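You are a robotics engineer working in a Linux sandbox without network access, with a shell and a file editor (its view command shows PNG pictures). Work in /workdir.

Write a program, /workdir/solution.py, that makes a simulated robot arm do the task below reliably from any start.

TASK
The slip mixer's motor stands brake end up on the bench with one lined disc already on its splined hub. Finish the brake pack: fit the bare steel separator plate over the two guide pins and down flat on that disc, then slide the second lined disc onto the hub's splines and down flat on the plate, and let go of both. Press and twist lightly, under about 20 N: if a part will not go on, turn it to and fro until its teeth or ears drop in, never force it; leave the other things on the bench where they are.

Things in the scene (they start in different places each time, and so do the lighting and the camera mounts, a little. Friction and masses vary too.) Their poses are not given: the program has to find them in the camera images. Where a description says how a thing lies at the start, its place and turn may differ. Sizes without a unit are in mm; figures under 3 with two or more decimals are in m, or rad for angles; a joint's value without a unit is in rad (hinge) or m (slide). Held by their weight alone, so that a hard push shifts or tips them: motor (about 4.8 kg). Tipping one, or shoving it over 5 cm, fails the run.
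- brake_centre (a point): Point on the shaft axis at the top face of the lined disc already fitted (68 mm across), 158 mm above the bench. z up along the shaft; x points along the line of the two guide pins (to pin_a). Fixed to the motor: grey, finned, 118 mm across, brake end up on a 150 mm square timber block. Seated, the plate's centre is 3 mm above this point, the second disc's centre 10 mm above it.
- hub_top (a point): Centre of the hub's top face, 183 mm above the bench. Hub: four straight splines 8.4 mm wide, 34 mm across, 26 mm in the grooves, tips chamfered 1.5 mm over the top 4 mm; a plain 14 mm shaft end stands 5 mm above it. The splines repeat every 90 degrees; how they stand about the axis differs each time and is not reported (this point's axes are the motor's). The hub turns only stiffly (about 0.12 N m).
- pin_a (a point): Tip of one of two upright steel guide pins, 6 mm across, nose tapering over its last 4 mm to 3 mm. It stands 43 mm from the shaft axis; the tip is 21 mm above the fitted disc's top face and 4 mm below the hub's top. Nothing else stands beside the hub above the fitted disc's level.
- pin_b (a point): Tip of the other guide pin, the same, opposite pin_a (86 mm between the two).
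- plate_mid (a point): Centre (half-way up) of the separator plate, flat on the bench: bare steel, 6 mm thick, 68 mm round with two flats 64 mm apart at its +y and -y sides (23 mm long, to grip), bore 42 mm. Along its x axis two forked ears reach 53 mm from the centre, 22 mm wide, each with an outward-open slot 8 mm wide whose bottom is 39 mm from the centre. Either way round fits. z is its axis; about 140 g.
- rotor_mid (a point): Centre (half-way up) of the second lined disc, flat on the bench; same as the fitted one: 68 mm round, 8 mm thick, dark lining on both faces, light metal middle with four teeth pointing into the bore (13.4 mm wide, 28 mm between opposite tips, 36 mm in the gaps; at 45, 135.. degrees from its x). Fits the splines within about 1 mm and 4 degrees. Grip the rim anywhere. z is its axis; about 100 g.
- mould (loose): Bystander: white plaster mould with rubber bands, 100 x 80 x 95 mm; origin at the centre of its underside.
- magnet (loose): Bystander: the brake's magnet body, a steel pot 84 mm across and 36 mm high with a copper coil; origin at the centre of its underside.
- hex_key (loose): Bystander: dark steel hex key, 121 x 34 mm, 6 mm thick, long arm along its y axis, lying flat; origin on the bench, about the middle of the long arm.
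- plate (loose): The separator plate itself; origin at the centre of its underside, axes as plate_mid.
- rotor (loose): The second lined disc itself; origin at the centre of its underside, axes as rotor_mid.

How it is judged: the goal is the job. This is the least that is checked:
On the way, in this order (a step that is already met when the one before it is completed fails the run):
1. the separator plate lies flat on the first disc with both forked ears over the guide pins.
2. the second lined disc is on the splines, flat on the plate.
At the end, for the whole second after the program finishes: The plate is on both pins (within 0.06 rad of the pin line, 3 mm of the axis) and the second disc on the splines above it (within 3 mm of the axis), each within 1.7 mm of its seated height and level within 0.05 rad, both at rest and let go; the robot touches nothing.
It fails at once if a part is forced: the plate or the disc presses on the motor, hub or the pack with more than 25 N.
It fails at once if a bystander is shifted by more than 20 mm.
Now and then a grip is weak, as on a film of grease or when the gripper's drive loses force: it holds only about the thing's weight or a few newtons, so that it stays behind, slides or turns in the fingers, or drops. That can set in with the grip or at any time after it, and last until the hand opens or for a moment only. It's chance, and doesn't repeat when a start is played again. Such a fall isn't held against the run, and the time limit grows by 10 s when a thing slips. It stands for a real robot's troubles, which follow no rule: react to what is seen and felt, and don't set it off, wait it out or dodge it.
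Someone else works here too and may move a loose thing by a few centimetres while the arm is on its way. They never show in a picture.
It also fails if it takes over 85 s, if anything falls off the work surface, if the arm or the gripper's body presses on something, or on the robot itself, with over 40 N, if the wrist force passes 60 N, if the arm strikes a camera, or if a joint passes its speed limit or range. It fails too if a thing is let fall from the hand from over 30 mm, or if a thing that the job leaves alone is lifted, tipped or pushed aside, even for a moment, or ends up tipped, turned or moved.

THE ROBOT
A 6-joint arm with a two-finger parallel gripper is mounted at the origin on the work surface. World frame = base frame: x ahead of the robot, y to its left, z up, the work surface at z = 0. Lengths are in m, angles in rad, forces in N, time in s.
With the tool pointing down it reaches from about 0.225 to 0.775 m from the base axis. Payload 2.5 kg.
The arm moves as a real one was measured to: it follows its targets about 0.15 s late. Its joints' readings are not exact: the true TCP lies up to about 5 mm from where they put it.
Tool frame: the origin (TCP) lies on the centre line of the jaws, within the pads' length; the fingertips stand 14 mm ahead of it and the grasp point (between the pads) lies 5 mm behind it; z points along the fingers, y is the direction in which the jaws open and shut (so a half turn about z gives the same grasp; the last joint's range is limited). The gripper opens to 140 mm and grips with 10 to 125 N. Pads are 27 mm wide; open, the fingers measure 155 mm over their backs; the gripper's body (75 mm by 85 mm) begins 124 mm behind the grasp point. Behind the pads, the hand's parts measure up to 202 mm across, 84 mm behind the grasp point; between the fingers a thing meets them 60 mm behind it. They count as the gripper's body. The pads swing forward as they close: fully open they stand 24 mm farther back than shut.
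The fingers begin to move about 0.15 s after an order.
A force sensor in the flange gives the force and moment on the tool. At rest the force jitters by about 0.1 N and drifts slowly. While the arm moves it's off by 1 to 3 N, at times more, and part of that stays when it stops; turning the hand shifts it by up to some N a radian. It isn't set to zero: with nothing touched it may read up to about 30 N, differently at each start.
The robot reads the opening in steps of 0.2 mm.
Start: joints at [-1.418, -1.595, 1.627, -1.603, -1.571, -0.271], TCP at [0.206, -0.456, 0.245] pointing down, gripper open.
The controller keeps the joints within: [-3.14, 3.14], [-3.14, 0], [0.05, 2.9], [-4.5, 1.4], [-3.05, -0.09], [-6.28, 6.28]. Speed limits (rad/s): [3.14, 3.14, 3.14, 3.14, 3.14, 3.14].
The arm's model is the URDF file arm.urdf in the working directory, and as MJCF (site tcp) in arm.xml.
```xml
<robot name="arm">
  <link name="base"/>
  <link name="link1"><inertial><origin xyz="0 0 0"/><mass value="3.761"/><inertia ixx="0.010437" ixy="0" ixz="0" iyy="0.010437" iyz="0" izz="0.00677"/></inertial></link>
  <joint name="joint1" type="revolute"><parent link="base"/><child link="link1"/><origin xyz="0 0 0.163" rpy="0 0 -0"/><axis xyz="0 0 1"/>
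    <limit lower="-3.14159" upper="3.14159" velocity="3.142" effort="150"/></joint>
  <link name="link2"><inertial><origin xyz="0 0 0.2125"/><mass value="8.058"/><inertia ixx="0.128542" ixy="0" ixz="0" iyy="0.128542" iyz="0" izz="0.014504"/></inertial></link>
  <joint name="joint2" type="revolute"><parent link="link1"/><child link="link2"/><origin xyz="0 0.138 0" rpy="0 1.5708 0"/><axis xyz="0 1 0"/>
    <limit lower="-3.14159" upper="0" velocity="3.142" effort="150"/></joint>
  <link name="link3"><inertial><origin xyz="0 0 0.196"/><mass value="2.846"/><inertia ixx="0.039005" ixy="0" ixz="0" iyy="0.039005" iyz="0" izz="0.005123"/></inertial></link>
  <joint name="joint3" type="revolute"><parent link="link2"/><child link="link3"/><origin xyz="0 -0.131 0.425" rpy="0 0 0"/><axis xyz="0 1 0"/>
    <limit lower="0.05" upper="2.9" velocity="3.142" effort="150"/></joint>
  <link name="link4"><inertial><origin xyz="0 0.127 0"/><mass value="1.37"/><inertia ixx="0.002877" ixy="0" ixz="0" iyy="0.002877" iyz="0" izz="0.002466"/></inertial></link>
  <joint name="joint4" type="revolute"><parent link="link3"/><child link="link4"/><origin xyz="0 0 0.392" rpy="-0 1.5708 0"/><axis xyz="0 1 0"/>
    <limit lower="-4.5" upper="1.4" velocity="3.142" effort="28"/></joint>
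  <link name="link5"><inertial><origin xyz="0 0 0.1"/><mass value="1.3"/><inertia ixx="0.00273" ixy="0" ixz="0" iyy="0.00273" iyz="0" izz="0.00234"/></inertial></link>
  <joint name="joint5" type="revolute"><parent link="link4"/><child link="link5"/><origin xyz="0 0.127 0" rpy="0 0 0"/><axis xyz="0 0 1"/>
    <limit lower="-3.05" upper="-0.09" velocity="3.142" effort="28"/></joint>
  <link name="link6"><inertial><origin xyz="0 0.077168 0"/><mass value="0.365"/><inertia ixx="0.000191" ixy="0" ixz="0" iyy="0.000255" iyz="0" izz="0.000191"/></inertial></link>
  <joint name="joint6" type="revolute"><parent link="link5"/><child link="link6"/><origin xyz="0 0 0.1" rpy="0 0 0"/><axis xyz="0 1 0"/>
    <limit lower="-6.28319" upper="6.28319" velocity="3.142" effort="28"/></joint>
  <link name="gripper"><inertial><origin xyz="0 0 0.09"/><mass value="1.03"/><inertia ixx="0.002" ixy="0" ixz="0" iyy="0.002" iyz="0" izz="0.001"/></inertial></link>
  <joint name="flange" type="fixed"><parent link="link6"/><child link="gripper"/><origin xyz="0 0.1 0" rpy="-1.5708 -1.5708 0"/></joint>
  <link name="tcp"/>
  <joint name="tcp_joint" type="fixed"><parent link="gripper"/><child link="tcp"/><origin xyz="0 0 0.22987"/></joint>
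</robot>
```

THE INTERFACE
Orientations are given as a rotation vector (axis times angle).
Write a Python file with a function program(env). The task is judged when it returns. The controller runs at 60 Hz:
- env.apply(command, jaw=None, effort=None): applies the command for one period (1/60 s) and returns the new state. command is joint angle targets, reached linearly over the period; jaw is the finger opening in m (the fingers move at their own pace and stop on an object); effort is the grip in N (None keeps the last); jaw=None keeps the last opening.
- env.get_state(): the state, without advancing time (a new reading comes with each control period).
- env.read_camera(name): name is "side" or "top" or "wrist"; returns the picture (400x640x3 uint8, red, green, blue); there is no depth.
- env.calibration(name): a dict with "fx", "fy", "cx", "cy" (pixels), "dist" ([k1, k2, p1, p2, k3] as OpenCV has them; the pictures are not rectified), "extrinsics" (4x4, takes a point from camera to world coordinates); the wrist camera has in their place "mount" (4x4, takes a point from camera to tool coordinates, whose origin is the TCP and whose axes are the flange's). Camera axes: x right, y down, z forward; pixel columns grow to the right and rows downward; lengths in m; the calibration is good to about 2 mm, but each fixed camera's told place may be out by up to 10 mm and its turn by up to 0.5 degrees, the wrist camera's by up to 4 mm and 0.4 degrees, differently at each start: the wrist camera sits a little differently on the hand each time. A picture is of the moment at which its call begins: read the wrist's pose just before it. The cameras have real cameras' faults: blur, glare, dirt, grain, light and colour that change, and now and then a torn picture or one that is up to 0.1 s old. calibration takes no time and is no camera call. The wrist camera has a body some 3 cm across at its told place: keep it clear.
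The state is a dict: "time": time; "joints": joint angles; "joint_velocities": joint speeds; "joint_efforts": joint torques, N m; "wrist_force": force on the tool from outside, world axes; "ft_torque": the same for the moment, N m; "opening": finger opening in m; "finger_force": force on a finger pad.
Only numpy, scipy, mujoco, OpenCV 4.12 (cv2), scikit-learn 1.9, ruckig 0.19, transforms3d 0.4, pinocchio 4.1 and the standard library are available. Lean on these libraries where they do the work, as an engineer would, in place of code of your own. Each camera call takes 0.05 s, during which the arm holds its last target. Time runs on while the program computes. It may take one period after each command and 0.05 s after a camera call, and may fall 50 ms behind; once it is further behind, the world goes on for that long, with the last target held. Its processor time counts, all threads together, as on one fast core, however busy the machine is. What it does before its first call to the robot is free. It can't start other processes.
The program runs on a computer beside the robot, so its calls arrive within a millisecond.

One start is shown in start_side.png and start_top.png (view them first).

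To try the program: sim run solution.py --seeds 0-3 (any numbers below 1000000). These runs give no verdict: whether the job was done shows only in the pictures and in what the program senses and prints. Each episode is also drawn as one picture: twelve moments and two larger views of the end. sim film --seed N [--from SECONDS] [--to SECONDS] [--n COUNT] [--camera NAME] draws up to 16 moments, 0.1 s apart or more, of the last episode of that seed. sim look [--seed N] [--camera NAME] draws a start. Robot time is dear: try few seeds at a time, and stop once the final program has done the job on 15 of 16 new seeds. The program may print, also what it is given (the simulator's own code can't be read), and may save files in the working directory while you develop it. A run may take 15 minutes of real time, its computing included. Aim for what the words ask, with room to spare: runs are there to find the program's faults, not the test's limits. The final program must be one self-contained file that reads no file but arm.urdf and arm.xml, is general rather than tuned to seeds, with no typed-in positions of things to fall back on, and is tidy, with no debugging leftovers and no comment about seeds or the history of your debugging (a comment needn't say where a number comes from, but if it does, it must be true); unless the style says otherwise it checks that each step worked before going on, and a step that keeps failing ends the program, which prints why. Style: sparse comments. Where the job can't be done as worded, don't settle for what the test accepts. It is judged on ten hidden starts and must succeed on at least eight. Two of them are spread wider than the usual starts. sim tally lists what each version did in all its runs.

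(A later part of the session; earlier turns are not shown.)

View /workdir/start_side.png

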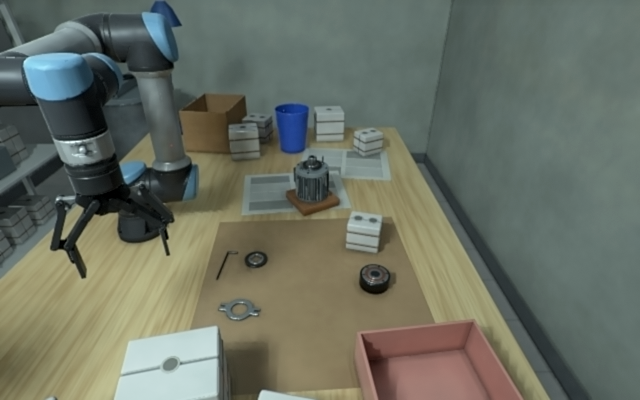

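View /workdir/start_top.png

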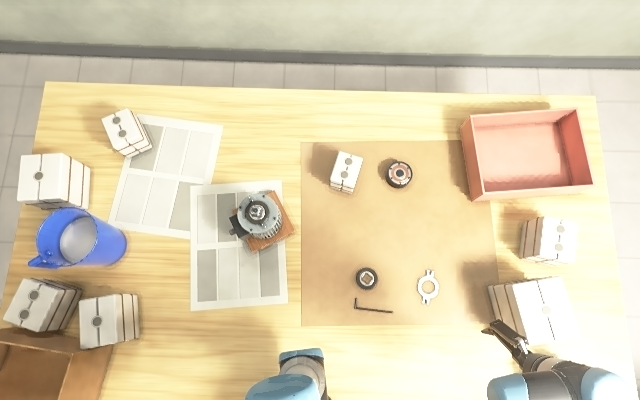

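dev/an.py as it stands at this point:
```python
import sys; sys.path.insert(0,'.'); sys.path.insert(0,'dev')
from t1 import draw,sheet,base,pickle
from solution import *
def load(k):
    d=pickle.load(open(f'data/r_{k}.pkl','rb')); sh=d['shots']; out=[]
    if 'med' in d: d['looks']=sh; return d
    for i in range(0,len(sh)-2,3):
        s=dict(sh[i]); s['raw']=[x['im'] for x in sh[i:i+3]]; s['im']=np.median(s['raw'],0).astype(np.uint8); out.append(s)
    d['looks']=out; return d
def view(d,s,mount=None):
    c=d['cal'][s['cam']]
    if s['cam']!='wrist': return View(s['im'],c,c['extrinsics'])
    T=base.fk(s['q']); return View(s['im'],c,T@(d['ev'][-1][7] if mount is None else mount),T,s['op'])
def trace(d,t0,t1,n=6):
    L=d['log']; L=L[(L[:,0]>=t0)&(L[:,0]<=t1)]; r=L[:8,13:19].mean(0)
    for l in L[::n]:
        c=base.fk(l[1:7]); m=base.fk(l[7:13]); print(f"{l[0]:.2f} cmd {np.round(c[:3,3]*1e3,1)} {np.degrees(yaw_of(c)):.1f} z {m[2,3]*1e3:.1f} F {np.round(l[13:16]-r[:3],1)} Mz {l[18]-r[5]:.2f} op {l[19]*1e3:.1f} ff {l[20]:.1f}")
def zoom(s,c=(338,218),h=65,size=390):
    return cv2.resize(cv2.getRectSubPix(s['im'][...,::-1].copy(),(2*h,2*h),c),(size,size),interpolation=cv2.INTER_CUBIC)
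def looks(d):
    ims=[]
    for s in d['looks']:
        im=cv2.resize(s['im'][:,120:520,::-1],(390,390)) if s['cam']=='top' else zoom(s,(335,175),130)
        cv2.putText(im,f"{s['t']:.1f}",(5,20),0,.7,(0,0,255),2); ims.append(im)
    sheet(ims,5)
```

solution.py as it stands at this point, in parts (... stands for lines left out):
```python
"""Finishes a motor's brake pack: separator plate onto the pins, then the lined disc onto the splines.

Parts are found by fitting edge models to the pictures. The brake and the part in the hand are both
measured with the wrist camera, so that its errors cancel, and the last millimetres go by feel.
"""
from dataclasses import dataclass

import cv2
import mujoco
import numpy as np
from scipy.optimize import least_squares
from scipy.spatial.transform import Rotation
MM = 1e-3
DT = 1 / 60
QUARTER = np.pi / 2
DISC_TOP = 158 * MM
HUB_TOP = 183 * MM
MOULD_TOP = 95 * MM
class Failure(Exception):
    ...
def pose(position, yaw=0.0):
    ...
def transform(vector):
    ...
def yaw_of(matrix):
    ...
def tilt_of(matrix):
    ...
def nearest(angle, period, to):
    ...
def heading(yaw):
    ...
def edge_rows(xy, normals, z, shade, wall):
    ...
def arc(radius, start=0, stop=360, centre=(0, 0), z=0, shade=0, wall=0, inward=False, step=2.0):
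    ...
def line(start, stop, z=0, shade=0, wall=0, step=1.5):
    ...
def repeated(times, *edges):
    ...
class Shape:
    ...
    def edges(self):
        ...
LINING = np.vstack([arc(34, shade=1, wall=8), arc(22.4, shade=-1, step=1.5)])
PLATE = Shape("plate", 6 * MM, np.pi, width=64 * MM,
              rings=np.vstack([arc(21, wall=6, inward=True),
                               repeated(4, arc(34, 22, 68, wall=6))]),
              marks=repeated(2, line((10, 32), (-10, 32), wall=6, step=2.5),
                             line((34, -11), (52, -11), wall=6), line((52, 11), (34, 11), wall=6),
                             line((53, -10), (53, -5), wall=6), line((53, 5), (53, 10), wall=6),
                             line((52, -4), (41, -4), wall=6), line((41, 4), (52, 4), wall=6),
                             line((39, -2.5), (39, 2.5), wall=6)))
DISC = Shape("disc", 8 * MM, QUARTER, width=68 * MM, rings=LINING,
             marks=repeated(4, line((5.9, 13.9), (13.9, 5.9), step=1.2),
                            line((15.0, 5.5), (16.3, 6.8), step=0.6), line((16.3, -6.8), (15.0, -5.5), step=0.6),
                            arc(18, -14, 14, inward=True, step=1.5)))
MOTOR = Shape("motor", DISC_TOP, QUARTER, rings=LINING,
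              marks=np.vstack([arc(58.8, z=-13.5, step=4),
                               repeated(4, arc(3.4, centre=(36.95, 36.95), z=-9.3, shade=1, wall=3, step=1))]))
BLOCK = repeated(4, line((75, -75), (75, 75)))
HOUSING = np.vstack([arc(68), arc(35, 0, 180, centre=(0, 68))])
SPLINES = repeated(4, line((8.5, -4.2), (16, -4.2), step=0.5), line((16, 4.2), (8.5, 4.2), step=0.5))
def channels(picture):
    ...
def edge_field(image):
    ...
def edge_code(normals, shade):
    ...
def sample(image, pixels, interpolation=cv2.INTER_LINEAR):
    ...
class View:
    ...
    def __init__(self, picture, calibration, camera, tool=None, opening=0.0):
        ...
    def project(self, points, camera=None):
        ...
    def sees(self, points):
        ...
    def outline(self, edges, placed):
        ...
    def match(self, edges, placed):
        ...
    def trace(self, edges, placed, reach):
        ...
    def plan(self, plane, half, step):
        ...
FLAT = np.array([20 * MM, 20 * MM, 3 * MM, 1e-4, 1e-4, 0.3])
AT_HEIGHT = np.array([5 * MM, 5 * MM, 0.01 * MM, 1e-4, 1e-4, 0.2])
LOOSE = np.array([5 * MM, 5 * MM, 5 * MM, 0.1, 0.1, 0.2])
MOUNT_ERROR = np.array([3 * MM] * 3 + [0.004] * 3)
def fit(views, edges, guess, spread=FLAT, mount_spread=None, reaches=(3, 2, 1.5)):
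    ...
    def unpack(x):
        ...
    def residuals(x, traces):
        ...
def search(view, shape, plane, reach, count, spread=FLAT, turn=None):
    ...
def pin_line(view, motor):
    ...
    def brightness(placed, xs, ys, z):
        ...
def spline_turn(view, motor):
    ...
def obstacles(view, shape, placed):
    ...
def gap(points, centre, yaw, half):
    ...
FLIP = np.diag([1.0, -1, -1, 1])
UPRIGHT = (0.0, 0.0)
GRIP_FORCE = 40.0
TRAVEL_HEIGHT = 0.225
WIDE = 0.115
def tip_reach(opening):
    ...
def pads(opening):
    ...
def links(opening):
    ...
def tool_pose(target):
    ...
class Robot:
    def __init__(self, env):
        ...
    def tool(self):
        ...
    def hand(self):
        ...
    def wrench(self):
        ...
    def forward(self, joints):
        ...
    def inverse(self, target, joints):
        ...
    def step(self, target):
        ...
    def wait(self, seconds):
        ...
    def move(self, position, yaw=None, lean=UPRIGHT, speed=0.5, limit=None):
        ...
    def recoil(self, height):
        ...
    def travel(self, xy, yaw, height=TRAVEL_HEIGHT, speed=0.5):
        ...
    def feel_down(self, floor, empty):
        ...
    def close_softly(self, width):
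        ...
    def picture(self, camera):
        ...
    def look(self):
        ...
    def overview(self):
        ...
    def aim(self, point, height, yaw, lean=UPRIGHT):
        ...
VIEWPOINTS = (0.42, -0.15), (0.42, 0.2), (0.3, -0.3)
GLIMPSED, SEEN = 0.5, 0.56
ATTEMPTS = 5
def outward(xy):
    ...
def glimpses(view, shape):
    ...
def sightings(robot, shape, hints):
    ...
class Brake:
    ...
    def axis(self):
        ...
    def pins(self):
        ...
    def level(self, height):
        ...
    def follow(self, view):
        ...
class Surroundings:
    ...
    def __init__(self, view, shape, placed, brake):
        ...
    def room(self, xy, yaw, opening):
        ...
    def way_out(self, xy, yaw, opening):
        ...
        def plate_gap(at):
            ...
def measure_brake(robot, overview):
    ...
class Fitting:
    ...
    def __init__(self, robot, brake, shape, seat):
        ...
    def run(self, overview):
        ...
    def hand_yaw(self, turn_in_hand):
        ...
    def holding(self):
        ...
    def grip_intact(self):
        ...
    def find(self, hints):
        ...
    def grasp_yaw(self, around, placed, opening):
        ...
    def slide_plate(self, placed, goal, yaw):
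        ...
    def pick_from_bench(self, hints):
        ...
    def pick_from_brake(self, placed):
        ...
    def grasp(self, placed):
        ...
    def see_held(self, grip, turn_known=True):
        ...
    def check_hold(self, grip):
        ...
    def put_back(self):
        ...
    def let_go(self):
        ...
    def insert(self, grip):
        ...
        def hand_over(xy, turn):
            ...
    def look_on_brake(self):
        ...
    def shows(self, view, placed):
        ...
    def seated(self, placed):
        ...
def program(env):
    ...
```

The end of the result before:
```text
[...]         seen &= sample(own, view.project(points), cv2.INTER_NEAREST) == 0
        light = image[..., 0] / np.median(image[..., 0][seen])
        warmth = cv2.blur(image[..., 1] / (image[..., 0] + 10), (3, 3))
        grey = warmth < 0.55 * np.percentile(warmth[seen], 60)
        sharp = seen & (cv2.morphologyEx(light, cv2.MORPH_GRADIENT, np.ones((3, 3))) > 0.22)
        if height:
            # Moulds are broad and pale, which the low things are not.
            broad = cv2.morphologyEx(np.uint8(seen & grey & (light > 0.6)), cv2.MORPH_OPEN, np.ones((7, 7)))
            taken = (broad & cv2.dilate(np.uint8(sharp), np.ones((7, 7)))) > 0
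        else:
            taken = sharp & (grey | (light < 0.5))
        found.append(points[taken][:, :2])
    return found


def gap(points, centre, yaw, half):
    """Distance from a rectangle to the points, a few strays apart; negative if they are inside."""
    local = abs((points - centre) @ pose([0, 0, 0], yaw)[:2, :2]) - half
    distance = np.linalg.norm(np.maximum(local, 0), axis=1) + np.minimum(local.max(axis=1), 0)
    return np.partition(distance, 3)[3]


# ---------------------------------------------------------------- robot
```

```bash
cd /workdir; sed -i 's/so that its errors cancel, and the last millimetres go by feel./so that its errors mostly cancel; the last millimetres go by feel./' solution.py; md5sum solution.py; sim run solution.py --seeds 1000-1003; sim run solution.py --seeds 1004-1007
```

```text
9a6eb600f4ed6fdbab56b330431a1e05  solution.py
seed 1000: ran (48.51 s, 0.97 s of it while the program computed)
  peaks (forces smoothed over 0.04 s; joint_speed as a share of its limit): {'wrist_N': 11.71, 'joint_speed': 0.7}; upsets: ['plate was moved 30 mm at 9.9 s']
  printed:
    plate: came to rest +0.8 mm from the seat's height
    plate: seated (seen)
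    disc: came to rest -0.3 mm from the seat's height
    disc: seated (seen)
seed 1001: ran (64.47 s, 1.25 s of it while the program computed)
  peaks (forces smoothed over 0.04 s; joint_speed as a share of its limit): {'wrist_N': 11.74, 'joint_speed': 0.7}; upsets: ['plate was moved 31 mm at 12.5 s']
  printed:
    plate: it has been moved
    plate: came to rest -1.3 mm from the seat's height
    plate: seated (seen)
    disc: it slipped in the fingers
    disc: came to rest -0.3 mm from the seat's height
    disc: seated (seen)
seed 1002: ran (58.88 s, 0.58 s of it while the program computed)
  peaks (forces smoothed over 0.04 s; joint_speed as a share of its limit): {'wrist_N': 8.35, 'joint_speed': 0.7}
  printed:
    plate: came to rest +1.3 mm from the seat's height
    plate: seated (seen)
    disc: it slipped in the fingers
    disc: came to rest -0.4 mm from the seat's height
    disc: seated (seen)
seed 1003: ran (65.03 s, 0.83 s of it while the program computed)
  peaks (forces smoothed over 0.04 s; joint_speed as a share of its limit): {'wrist_N': 10.24, 'joint_speed': 0.7}; upsets: ['plate was moved 34 mm at 9.7 s']
  printed:
    plate: sliding it clear of its neighbours
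    plate: came to rest -0.5 mm from the seat's height
    plate: seated (seen)
    disc: it slipped in the fingers
    disc: came to rest -0.5 mm from the seat's height
    disc: seated (seen)
seed 1000 drawn, picture: /workdir/pics/film_31_1000.png
seed 1001 drawn, picture: /workdir/pics/film_31_1001.png
seed 1002 drawn, picture: /workdir/pics/film_31_1002.png
seed 1003 drawn, picture: /workdir/pics/film_31_1003.png
4 run
seed 1004: ran (68.35 s, 1.37 s of it while the program computed)
  peaks (forces smoothed over 0.04 s; joint_speed as a share of its limit): {'wrist_N': 8.2, 'joint_speed': 0.7}; upsets: ['plate was moved 32 mm at 9.5 s']
  printed:
    plate: it hangs askew in the fingers
    plate: came to rest +2.8 mm from the seat's height
    plate: seated (seen)
    disc: it slipped in the fingers
    disc: came to rest -0.3 mm from the seat's height
    disc: seated (seen)
seed 1005: ran (48.2 s, 0.6 s of it while the program computed)
  peaks (forces smoothed over 0.04 s; joint_speed as a share of its limit): {'wrist_N': 10.19, 'joint_speed': 0.7}
  printed:
    plate: came to rest -0.8 mm from the seat's height
    plate: seated (seen)
    disc: came to rest -0.5 mm from the seat's height
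    disc: seated (seen)
seed 1006: ran (48.33 s, 1.14 s of it while the program computed)
  peaks (forces smoothed over 0.04 s; joint_speed as a share of its limit): {'wrist_N': 10.75, 'joint_speed': 0.7}; upsets: ['plate was moved 27 mm at 10.5 s']
  printed:
    plate: came to rest -0.3 mm from the seat's height
    plate: seated (seen)
    disc: came to rest +0.1 mm from the seat's height
    disc: seated (seen)
seed 1007: ran (48.03 s, 0.52 s of it while the program computed)
  peaks (forces smoothed over 0.04 s; joint_speed as a share of its limit): {'wrist_N': 9.41, 'joint_speed': 0.7}; upsets: ['plate was moved 19 mm at 1.3 s']
  printed:
    plate: came to rest +2.3 mm from the seat's height
    plate: seated (seen)
    disc: came to rest +0.6 mm from the seat's height
    disc: seated (seen)
seed 1004 drawn, picture: /workdir/pics/film_35_1004.png
seed 1005 drawn, picture: /workdir/pics/film_35_1005.png
seed 1006 drawn, picture: /workdir/pics/film_35_1006.png
seed 1007 drawn, picture: /workdir/pics/film_35_1007.png
4 run
```

```bash
cd /workdir; cat solution.py dev/rec.py > dev/run.py; for s in 1004 1002; do sim run dev/run.py --seeds $s; done
```

```text
seed 1004: ran (45.41 s, 0.89 s of it while the program computed)
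  peaks (forces smoothed over 0.04 s; joint_speed as a share of its limit): {'wrist_N': 8.22, 'joint_speed': 0.7}; upsets: ['plate was moved 32 mm at 9.0 s']
  printed:
      brake [452.6 135.7 159. ] y-7.8 t0.0 3.4
      [7.9-9.6] find  | [595.3 -67.7   8.1] y-29.7 t0.0
      [7.9-16.0] pick_from_bench [ 0.4 -0.1 -4.9] y0.0 t0.0
      [18.2-18.6] check_hold [ 0.4 -0.1 -4.9] y0.0 t0.0
    plate: came to rest +2.5 mm from the seat's height
      [18.6-24.2] insert True Fmax 7.7 before-seat 1.2 Mz 0.02 stop-err 2.5 minff 41
      [25.1-25.5] look_on_brake  | [452.6 135.5 166.4] y-7.6 t2.0
    plate: seated (seen)
      [25.5-27.7] find  | [ 609.2 -251.9    7.4] y-36.1 t0.0
      [25.5-33.7] pick_from_bench [ 0.2 -0.2 -5.2] y11.3 t0.0
      [36.7-37.0] check_hold [ 0.2 -0.2 -5.2] y11.3 t0.0
    disc: came to rest -0.3 mm from the seat's height
      [37.0-42.5] insert True Fmax 7.6 before-seat 1.1 Mz 0.02 stop-err -0.3 minff 41
      [43.4-43.8] look_on_brake  | [452.5 135.6 171.8] y3.0 t1.3
    disc: seated (seen)
    rec 84896
seed 1004 drawn, picture: /workdir/pics/film_36_1004.png
1 run
seed 1002: ran (47.93 s, 1.06 s of it while the program computed)
  peaks (forces smoothed over 0.04 s; joint_speed as a share of its limit): {'wrist_N': 8.35, 'joint_speed': 0.7}
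  printed:
      brake [581.4 161.2 159.4] y-7.1 t0.0 68.7
      [8.4-10.5] find  | [ 604.2 -188.6    5.5] y-59.9 t0.0
      [8.4-17.1] pick_from_bench [ 0.7 -0.3 -5.9] y-0.3 t0.0
      [19.7-20.0] check_hold [ 0.7 -0.3 -5.9] y-0.3 t0.0
    plate: came to rest +1.3 mm from the seat's height
      [20.0-25.8] insert True Fmax 5.9 before-seat 1.2 Mz 0.03 stop-err 1.3 minff 41
      [26.7-27.1] look_on_brake  | [581.  160.9 165.9] y-6.9 t1.6
    plate: seated (seen)
      [27.1-29.8] find  | [ 516.9 -382.     7.1] y-46.2 t0.0
      [27.1-35.8] pick_from_bench [ 0.1 -0.3 -5.3] y75.6 t0.0
      [39.4-39.6] check_hold [ 0.1 -0.3 -5.3] y75.6 t0.0
    disc: came to rest -0.6 mm from the seat's height
      [39.6-45.1] insert True Fmax 5.8 before-seat 1.3 Mz 0.03 stop-err -0.6 minff 41
      [46.0-46.4] look_on_brake  | [581.2 161.  171.7] y-19.5 t2.1
    disc: seated (seen)
    rec 37944
seed 1002 drawn, picture: /workdir/pics/film_37_1002.png
1 run
```

```bash
cd /workdir; python - <<'E'
import sys,glob; sys.path.insert(0,'dev')
from an import *
out=[]
for f in sorted(glob.glob('data/r_*.pkl')):
    d=pickle.load(open(f,'rb')); L=d['log']
    for e in d['ev']:
        if e[0]=='pick_from_bench' and e[4]!='None':
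            w=L[(L[:,0]>e[2]-.85)&(L[:,0]<=e[2])]; out.append((np.ptp(w[:,19])*1e3,w[:,20].min()))
out=np.array(out); print(len(out),'sound grips: opening change max',out[:,0].max().round(2),'mm, finger force min',out[:,1].min().round(1))
E
md5sum solution.py; sim run solution.py --seeds 1008-1011; sim run solution.py --seeds 1012-1015
```

```text
50 sound grips: opening change max 21.23 mm, finger force min 0.0
9a6eb600f4ed6fdbab56b330431a1e05  solution.py
seed 1008: ran (51.97 s, 0.97 s of it while the program computed)
  peaks (forces smoothed over 0.04 s; joint_speed as a share of its limit): {'wrist_N': 8.65, 'joint_speed': 0.7}; upsets: ['plate was moved 19 mm at 11.5 s']
  printed:
    plate: came to rest -1.5 mm from the seat's height
    plate: seated (seen)
    disc: came to rest -0.5 mm from the seat's height
    disc: seated (seen)
seed 1009: ran (47.46 s, 0.92 s of it while the program computed)
  peaks (forces smoothed over 0.04 s; joint_speed as a share of its limit): {'wrist_N': 9.78, 'joint_speed': 0.7}; upsets: ['plate was moved 32 mm at 1.6 s']
  printed:
    plate: came to rest -1.1 mm from the seat's height
    plate: seated (seen)
    disc: came to rest -0.0 mm from the seat's height
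    disc: seated (seen)
seed 1010: ran (56.85 s, 1.03 s of it while the program computed)
  peaks (forces smoothed over 0.04 s; joint_speed as a share of its limit): {'wrist_N': 11.02, 'joint_speed': 0.7}
  printed:
    plate: it fell from the hand
    plate: came to rest -2.6 mm from the seat's height
    plate: seated (seen)
    disc: came to rest -0.4 mm from the seat's height
    disc: seated (seen)
seed 1011: ran (50.78 s, 0.92 s of it while the program computed)
  peaks (forces smoothed over 0.04 s; joint_speed as a share of its limit): {'wrist_N': 11.4, 'joint_speed': 0.7}; upsets: ['plate was moved 32 mm at 11.7 s']
  printed:
    plate: came to rest -1.0 mm from the seat's height
    plate: seated (seen)
    disc: came to rest -0.2 mm from the seat's height
    disc: seated (seen)
seed 1008 drawn, picture: /workdir/pics/film_41_1008.png
seed 1009 drawn, picture: /workdir/pics/film_41_1009.png
seed 1010 drawn, picture: /workdir/pics/film_41_1010.png
seed 1011 drawn, picture: /workdir/pics/film_41_1011.png
4 run
seed 1012: ran (49.46 s, 1.07 s of it while the program computed)
  peaks (forces smoothed over 0.04 s; joint_speed as a share of its limit): {'wrist_N': 9.71, 'joint_speed': 0.7}
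  printed:
    plate: came to rest +0.2 mm from the seat's height
    plate: seated (seen)
    disc: came to rest -0.6 mm from the seat's height
    disc: seated (seen)
seed 1013: ran (54.44 s, 1.02 s of it while the program computed)
  peaks (forces smoothed over 0.04 s; joint_speed as a share of its limit): {'wrist_N': 9.77, 'joint_speed': 0.7}; upsets: ['plate was moved 30 mm at 11.2 s']
  printed:
    plate: it has been moved
    plate: came to rest -0.4 mm from the seat's height
    plate: seated (seen)
    disc: came to rest -0.2 mm from the seat's height
    disc: seated (seen)
seed 1014: ran (49.49 s, 1.31 s of it while the program computed)
  peaks (forces smoothed over 0.04 s; joint_speed as a share of its limit): {'wrist_N': 11.88, 'joint_speed': 0.7}
  printed:
    plate: came to rest -1.7 mm from the seat's height
    plate: seated (seen)
    disc: came to rest -0.2 mm from the seat's height
    disc: seated (seen)
seed 1015: ran (46.81 s, 1.36 s of it while the program computed)
  peaks (forces smoothed over 0.04 s; joint_speed as a share of its limit): {'wrist_N': 10.28, 'joint_speed': 0.7}; upsets: ['plate was moved 29 mm at 10.3 s']
  printed:
    plate: came to rest -0.2 mm from the seat's height
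    plate: seated (seen)
    disc: came to rest -0.4 mm from the seat's height
    disc: seated (seen)
seed 1012 drawn, picture: /workdir/pics/film_45_1012.png
seed 1013 drawn, picture: /workdir/pics/film_45_1013.png
seed 1014 drawn, picture: /workdir/pics/film_45_1014.png
seed 1015 drawn, picture: /workdir/pics/film_45_1015.png
4 run
```

```bash
cd /workdir; python - <<'E'
import sys,glob; sys.path.insert(0,'dev')
from an import *
out=[]
for f in sorted(glob.glob('data/r_*.pkl')):
    d=pickle.load(open(f,'rb')); L=d['log']
    for e in d['ev']:
        if e[0]=='pick_from_bench' and e[4]!='None' and any(x[0]=='look_on_brake' for x in d['ev']):
            w=L[L[:,0]<=e[2]]; i=np.where(np.diff(w[:,21])<-.02)[0][-1]+30; w=w[i:]; out.append((np.ptp(w[:,19])*1e3,w[:,20].min()))
out=np.array(out); print(len(out),'sound grips: opening change',np.sort(out[:,0])[-5:].round(2),'finger force min',np.sort(out[:,1])[:3].round(1))
ims=[]
for s in range(1000,1016):
    n={0:31,1:35,2:41,3:45}[(s-1000)//4]; a=cv2.imread(f'pics/film_{n}_{s}.png')[835:985,240:390]
    a=cv2.resize(a,(450,450),interpolation=cv2.INTER_CUBIC); a=np.uint8(255*(a/255.)**.7); cv2.putText(a,str(s),(5,25),0,.8,(0,0,255),2); ims.append(a)
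sheet(ims,4)
E
sim tally solution.py | tail -30; python -m pyflakes solution.py 2>/dev/null; grep -n "seed\|open(\|pickle" solution.py; wc -l solution.py
```

View /workdir/data/m.png

```text
39 sound grips: opening change [0.17 0.17 0.17 0.17 0.17] finger force min [39.2 39.3 39.3]
versions 1-3: 3 runs
version 4, dev/run.py: 5 runs, on seeds 0,8-11; peak wrist force 12 N, highest fall 0 mm, largest shift of a thing to be left alone 0 mm
version 5, dev/run_bias.py: 1 runs, on seeds 1; peak wrist force 10 N, highest fall 0 mm, largest shift of a thing to be left alone 0 mm
version 6, dev/run_a.py: 1 runs, on seeds 2; peak wrist force 9 N, highest fall 159 mm, largest shift of a thing to be left alone 0 mm
version 7, dev/run_b.py: 1 runs, on seeds 4; peak wrist force 11 N, highest fall 62 mm, largest shift of a thing to be left alone 0 mm
version 8, dev/run_c.py: 1 runs, on seeds 3; peak wrist force 11 N, highest fall 0 mm, largest shift of a thing to be left alone 0 mm
version 9, dev/run_a.py: 1 runs, on seeds 5; peak wrist force 28 N, highest fall 16 mm, largest shift of a thing to be left alone 0 mm
version 10, dev/run_b.py: 1 runs, on seeds 6; peak wrist force 10 N, highest fall 91 mm, largest shift of a thing to be left alone 0 mm
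version 11, dev/run_a.py: 1 runs, on seeds 5; peak wrist force 12 N, highest fall 29 mm, largest shift of a thing to be left alone 0 mm
version 12, dev/run.py: 9 runs, on seeds 12-17,23,36,38; peak wrist force 76 N, highest fall 0 mm, largest shift of a thing to be left alone 0 mm
version 13, dev/run.py: 3 runs, on seeds 22-23,25; peak wrist force 10 N, highest fall 0 mm, largest shift of a thing to be left alone 0 mm
version 14, solution.py as it stands: 16 runs, on seeds 1000-1015; peak wrist force 12 N, highest fall 0 mm, largest shift of a thing to be left alone 0 mm
version 15, dev/run.py: 2 runs, on seeds 1002,1004; peak wrist force 8 N, highest fall 0 mm, largest shift of a thing to be left alone 0 mm
942 solution.py
```

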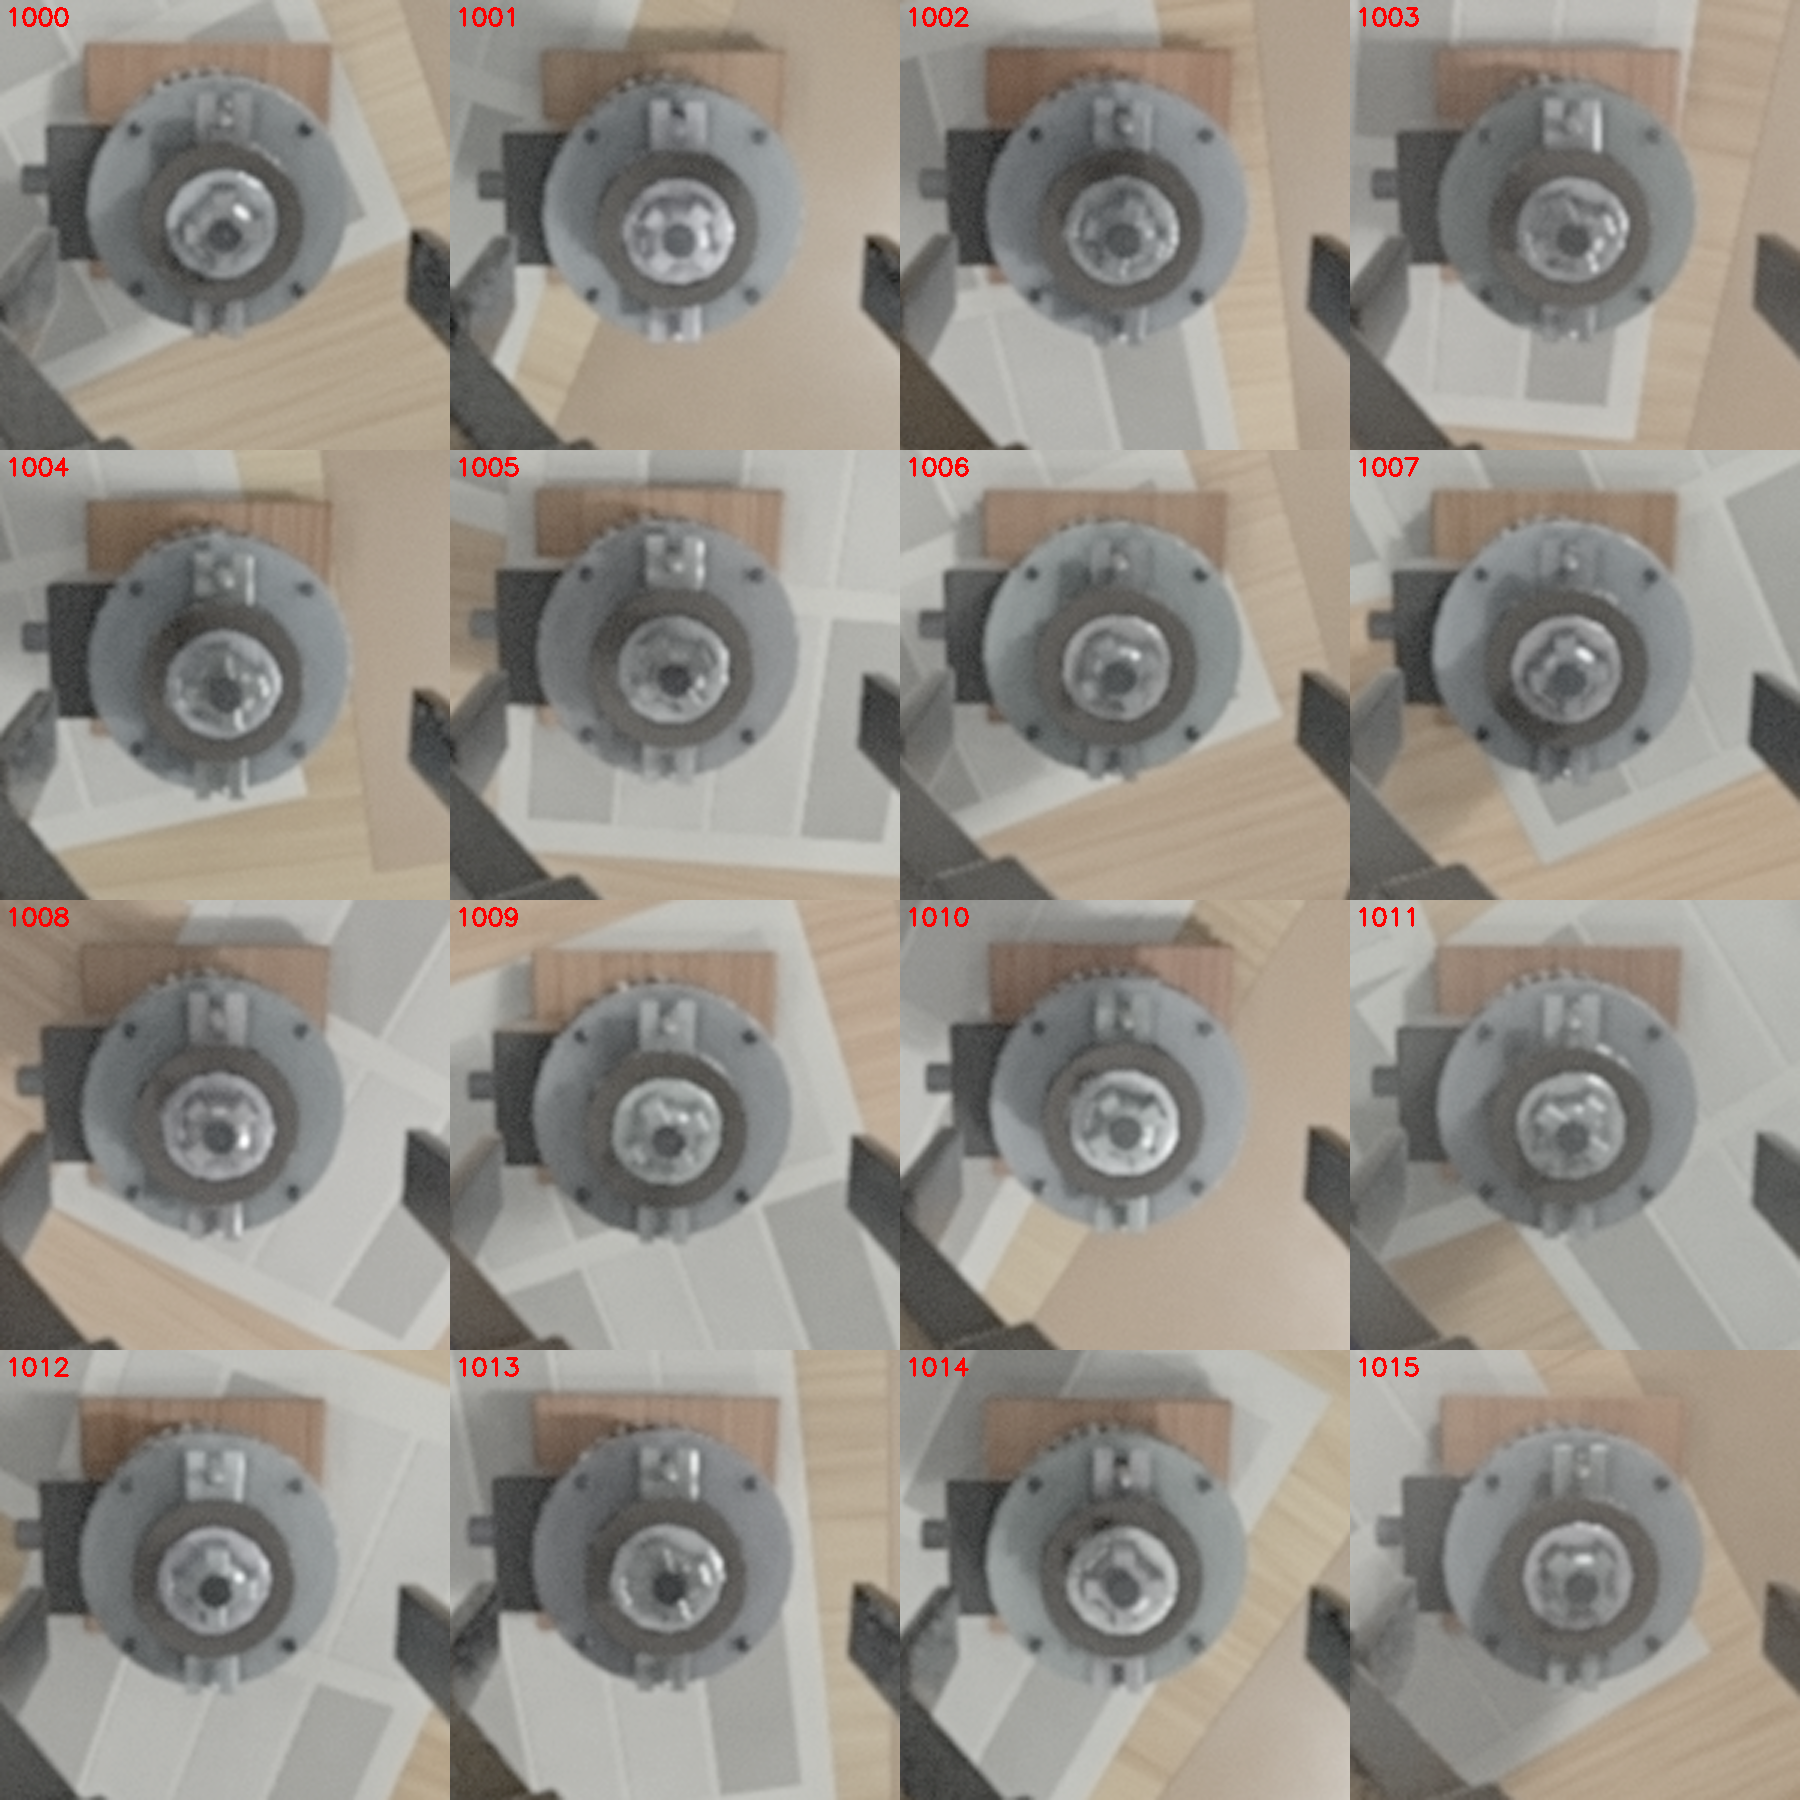

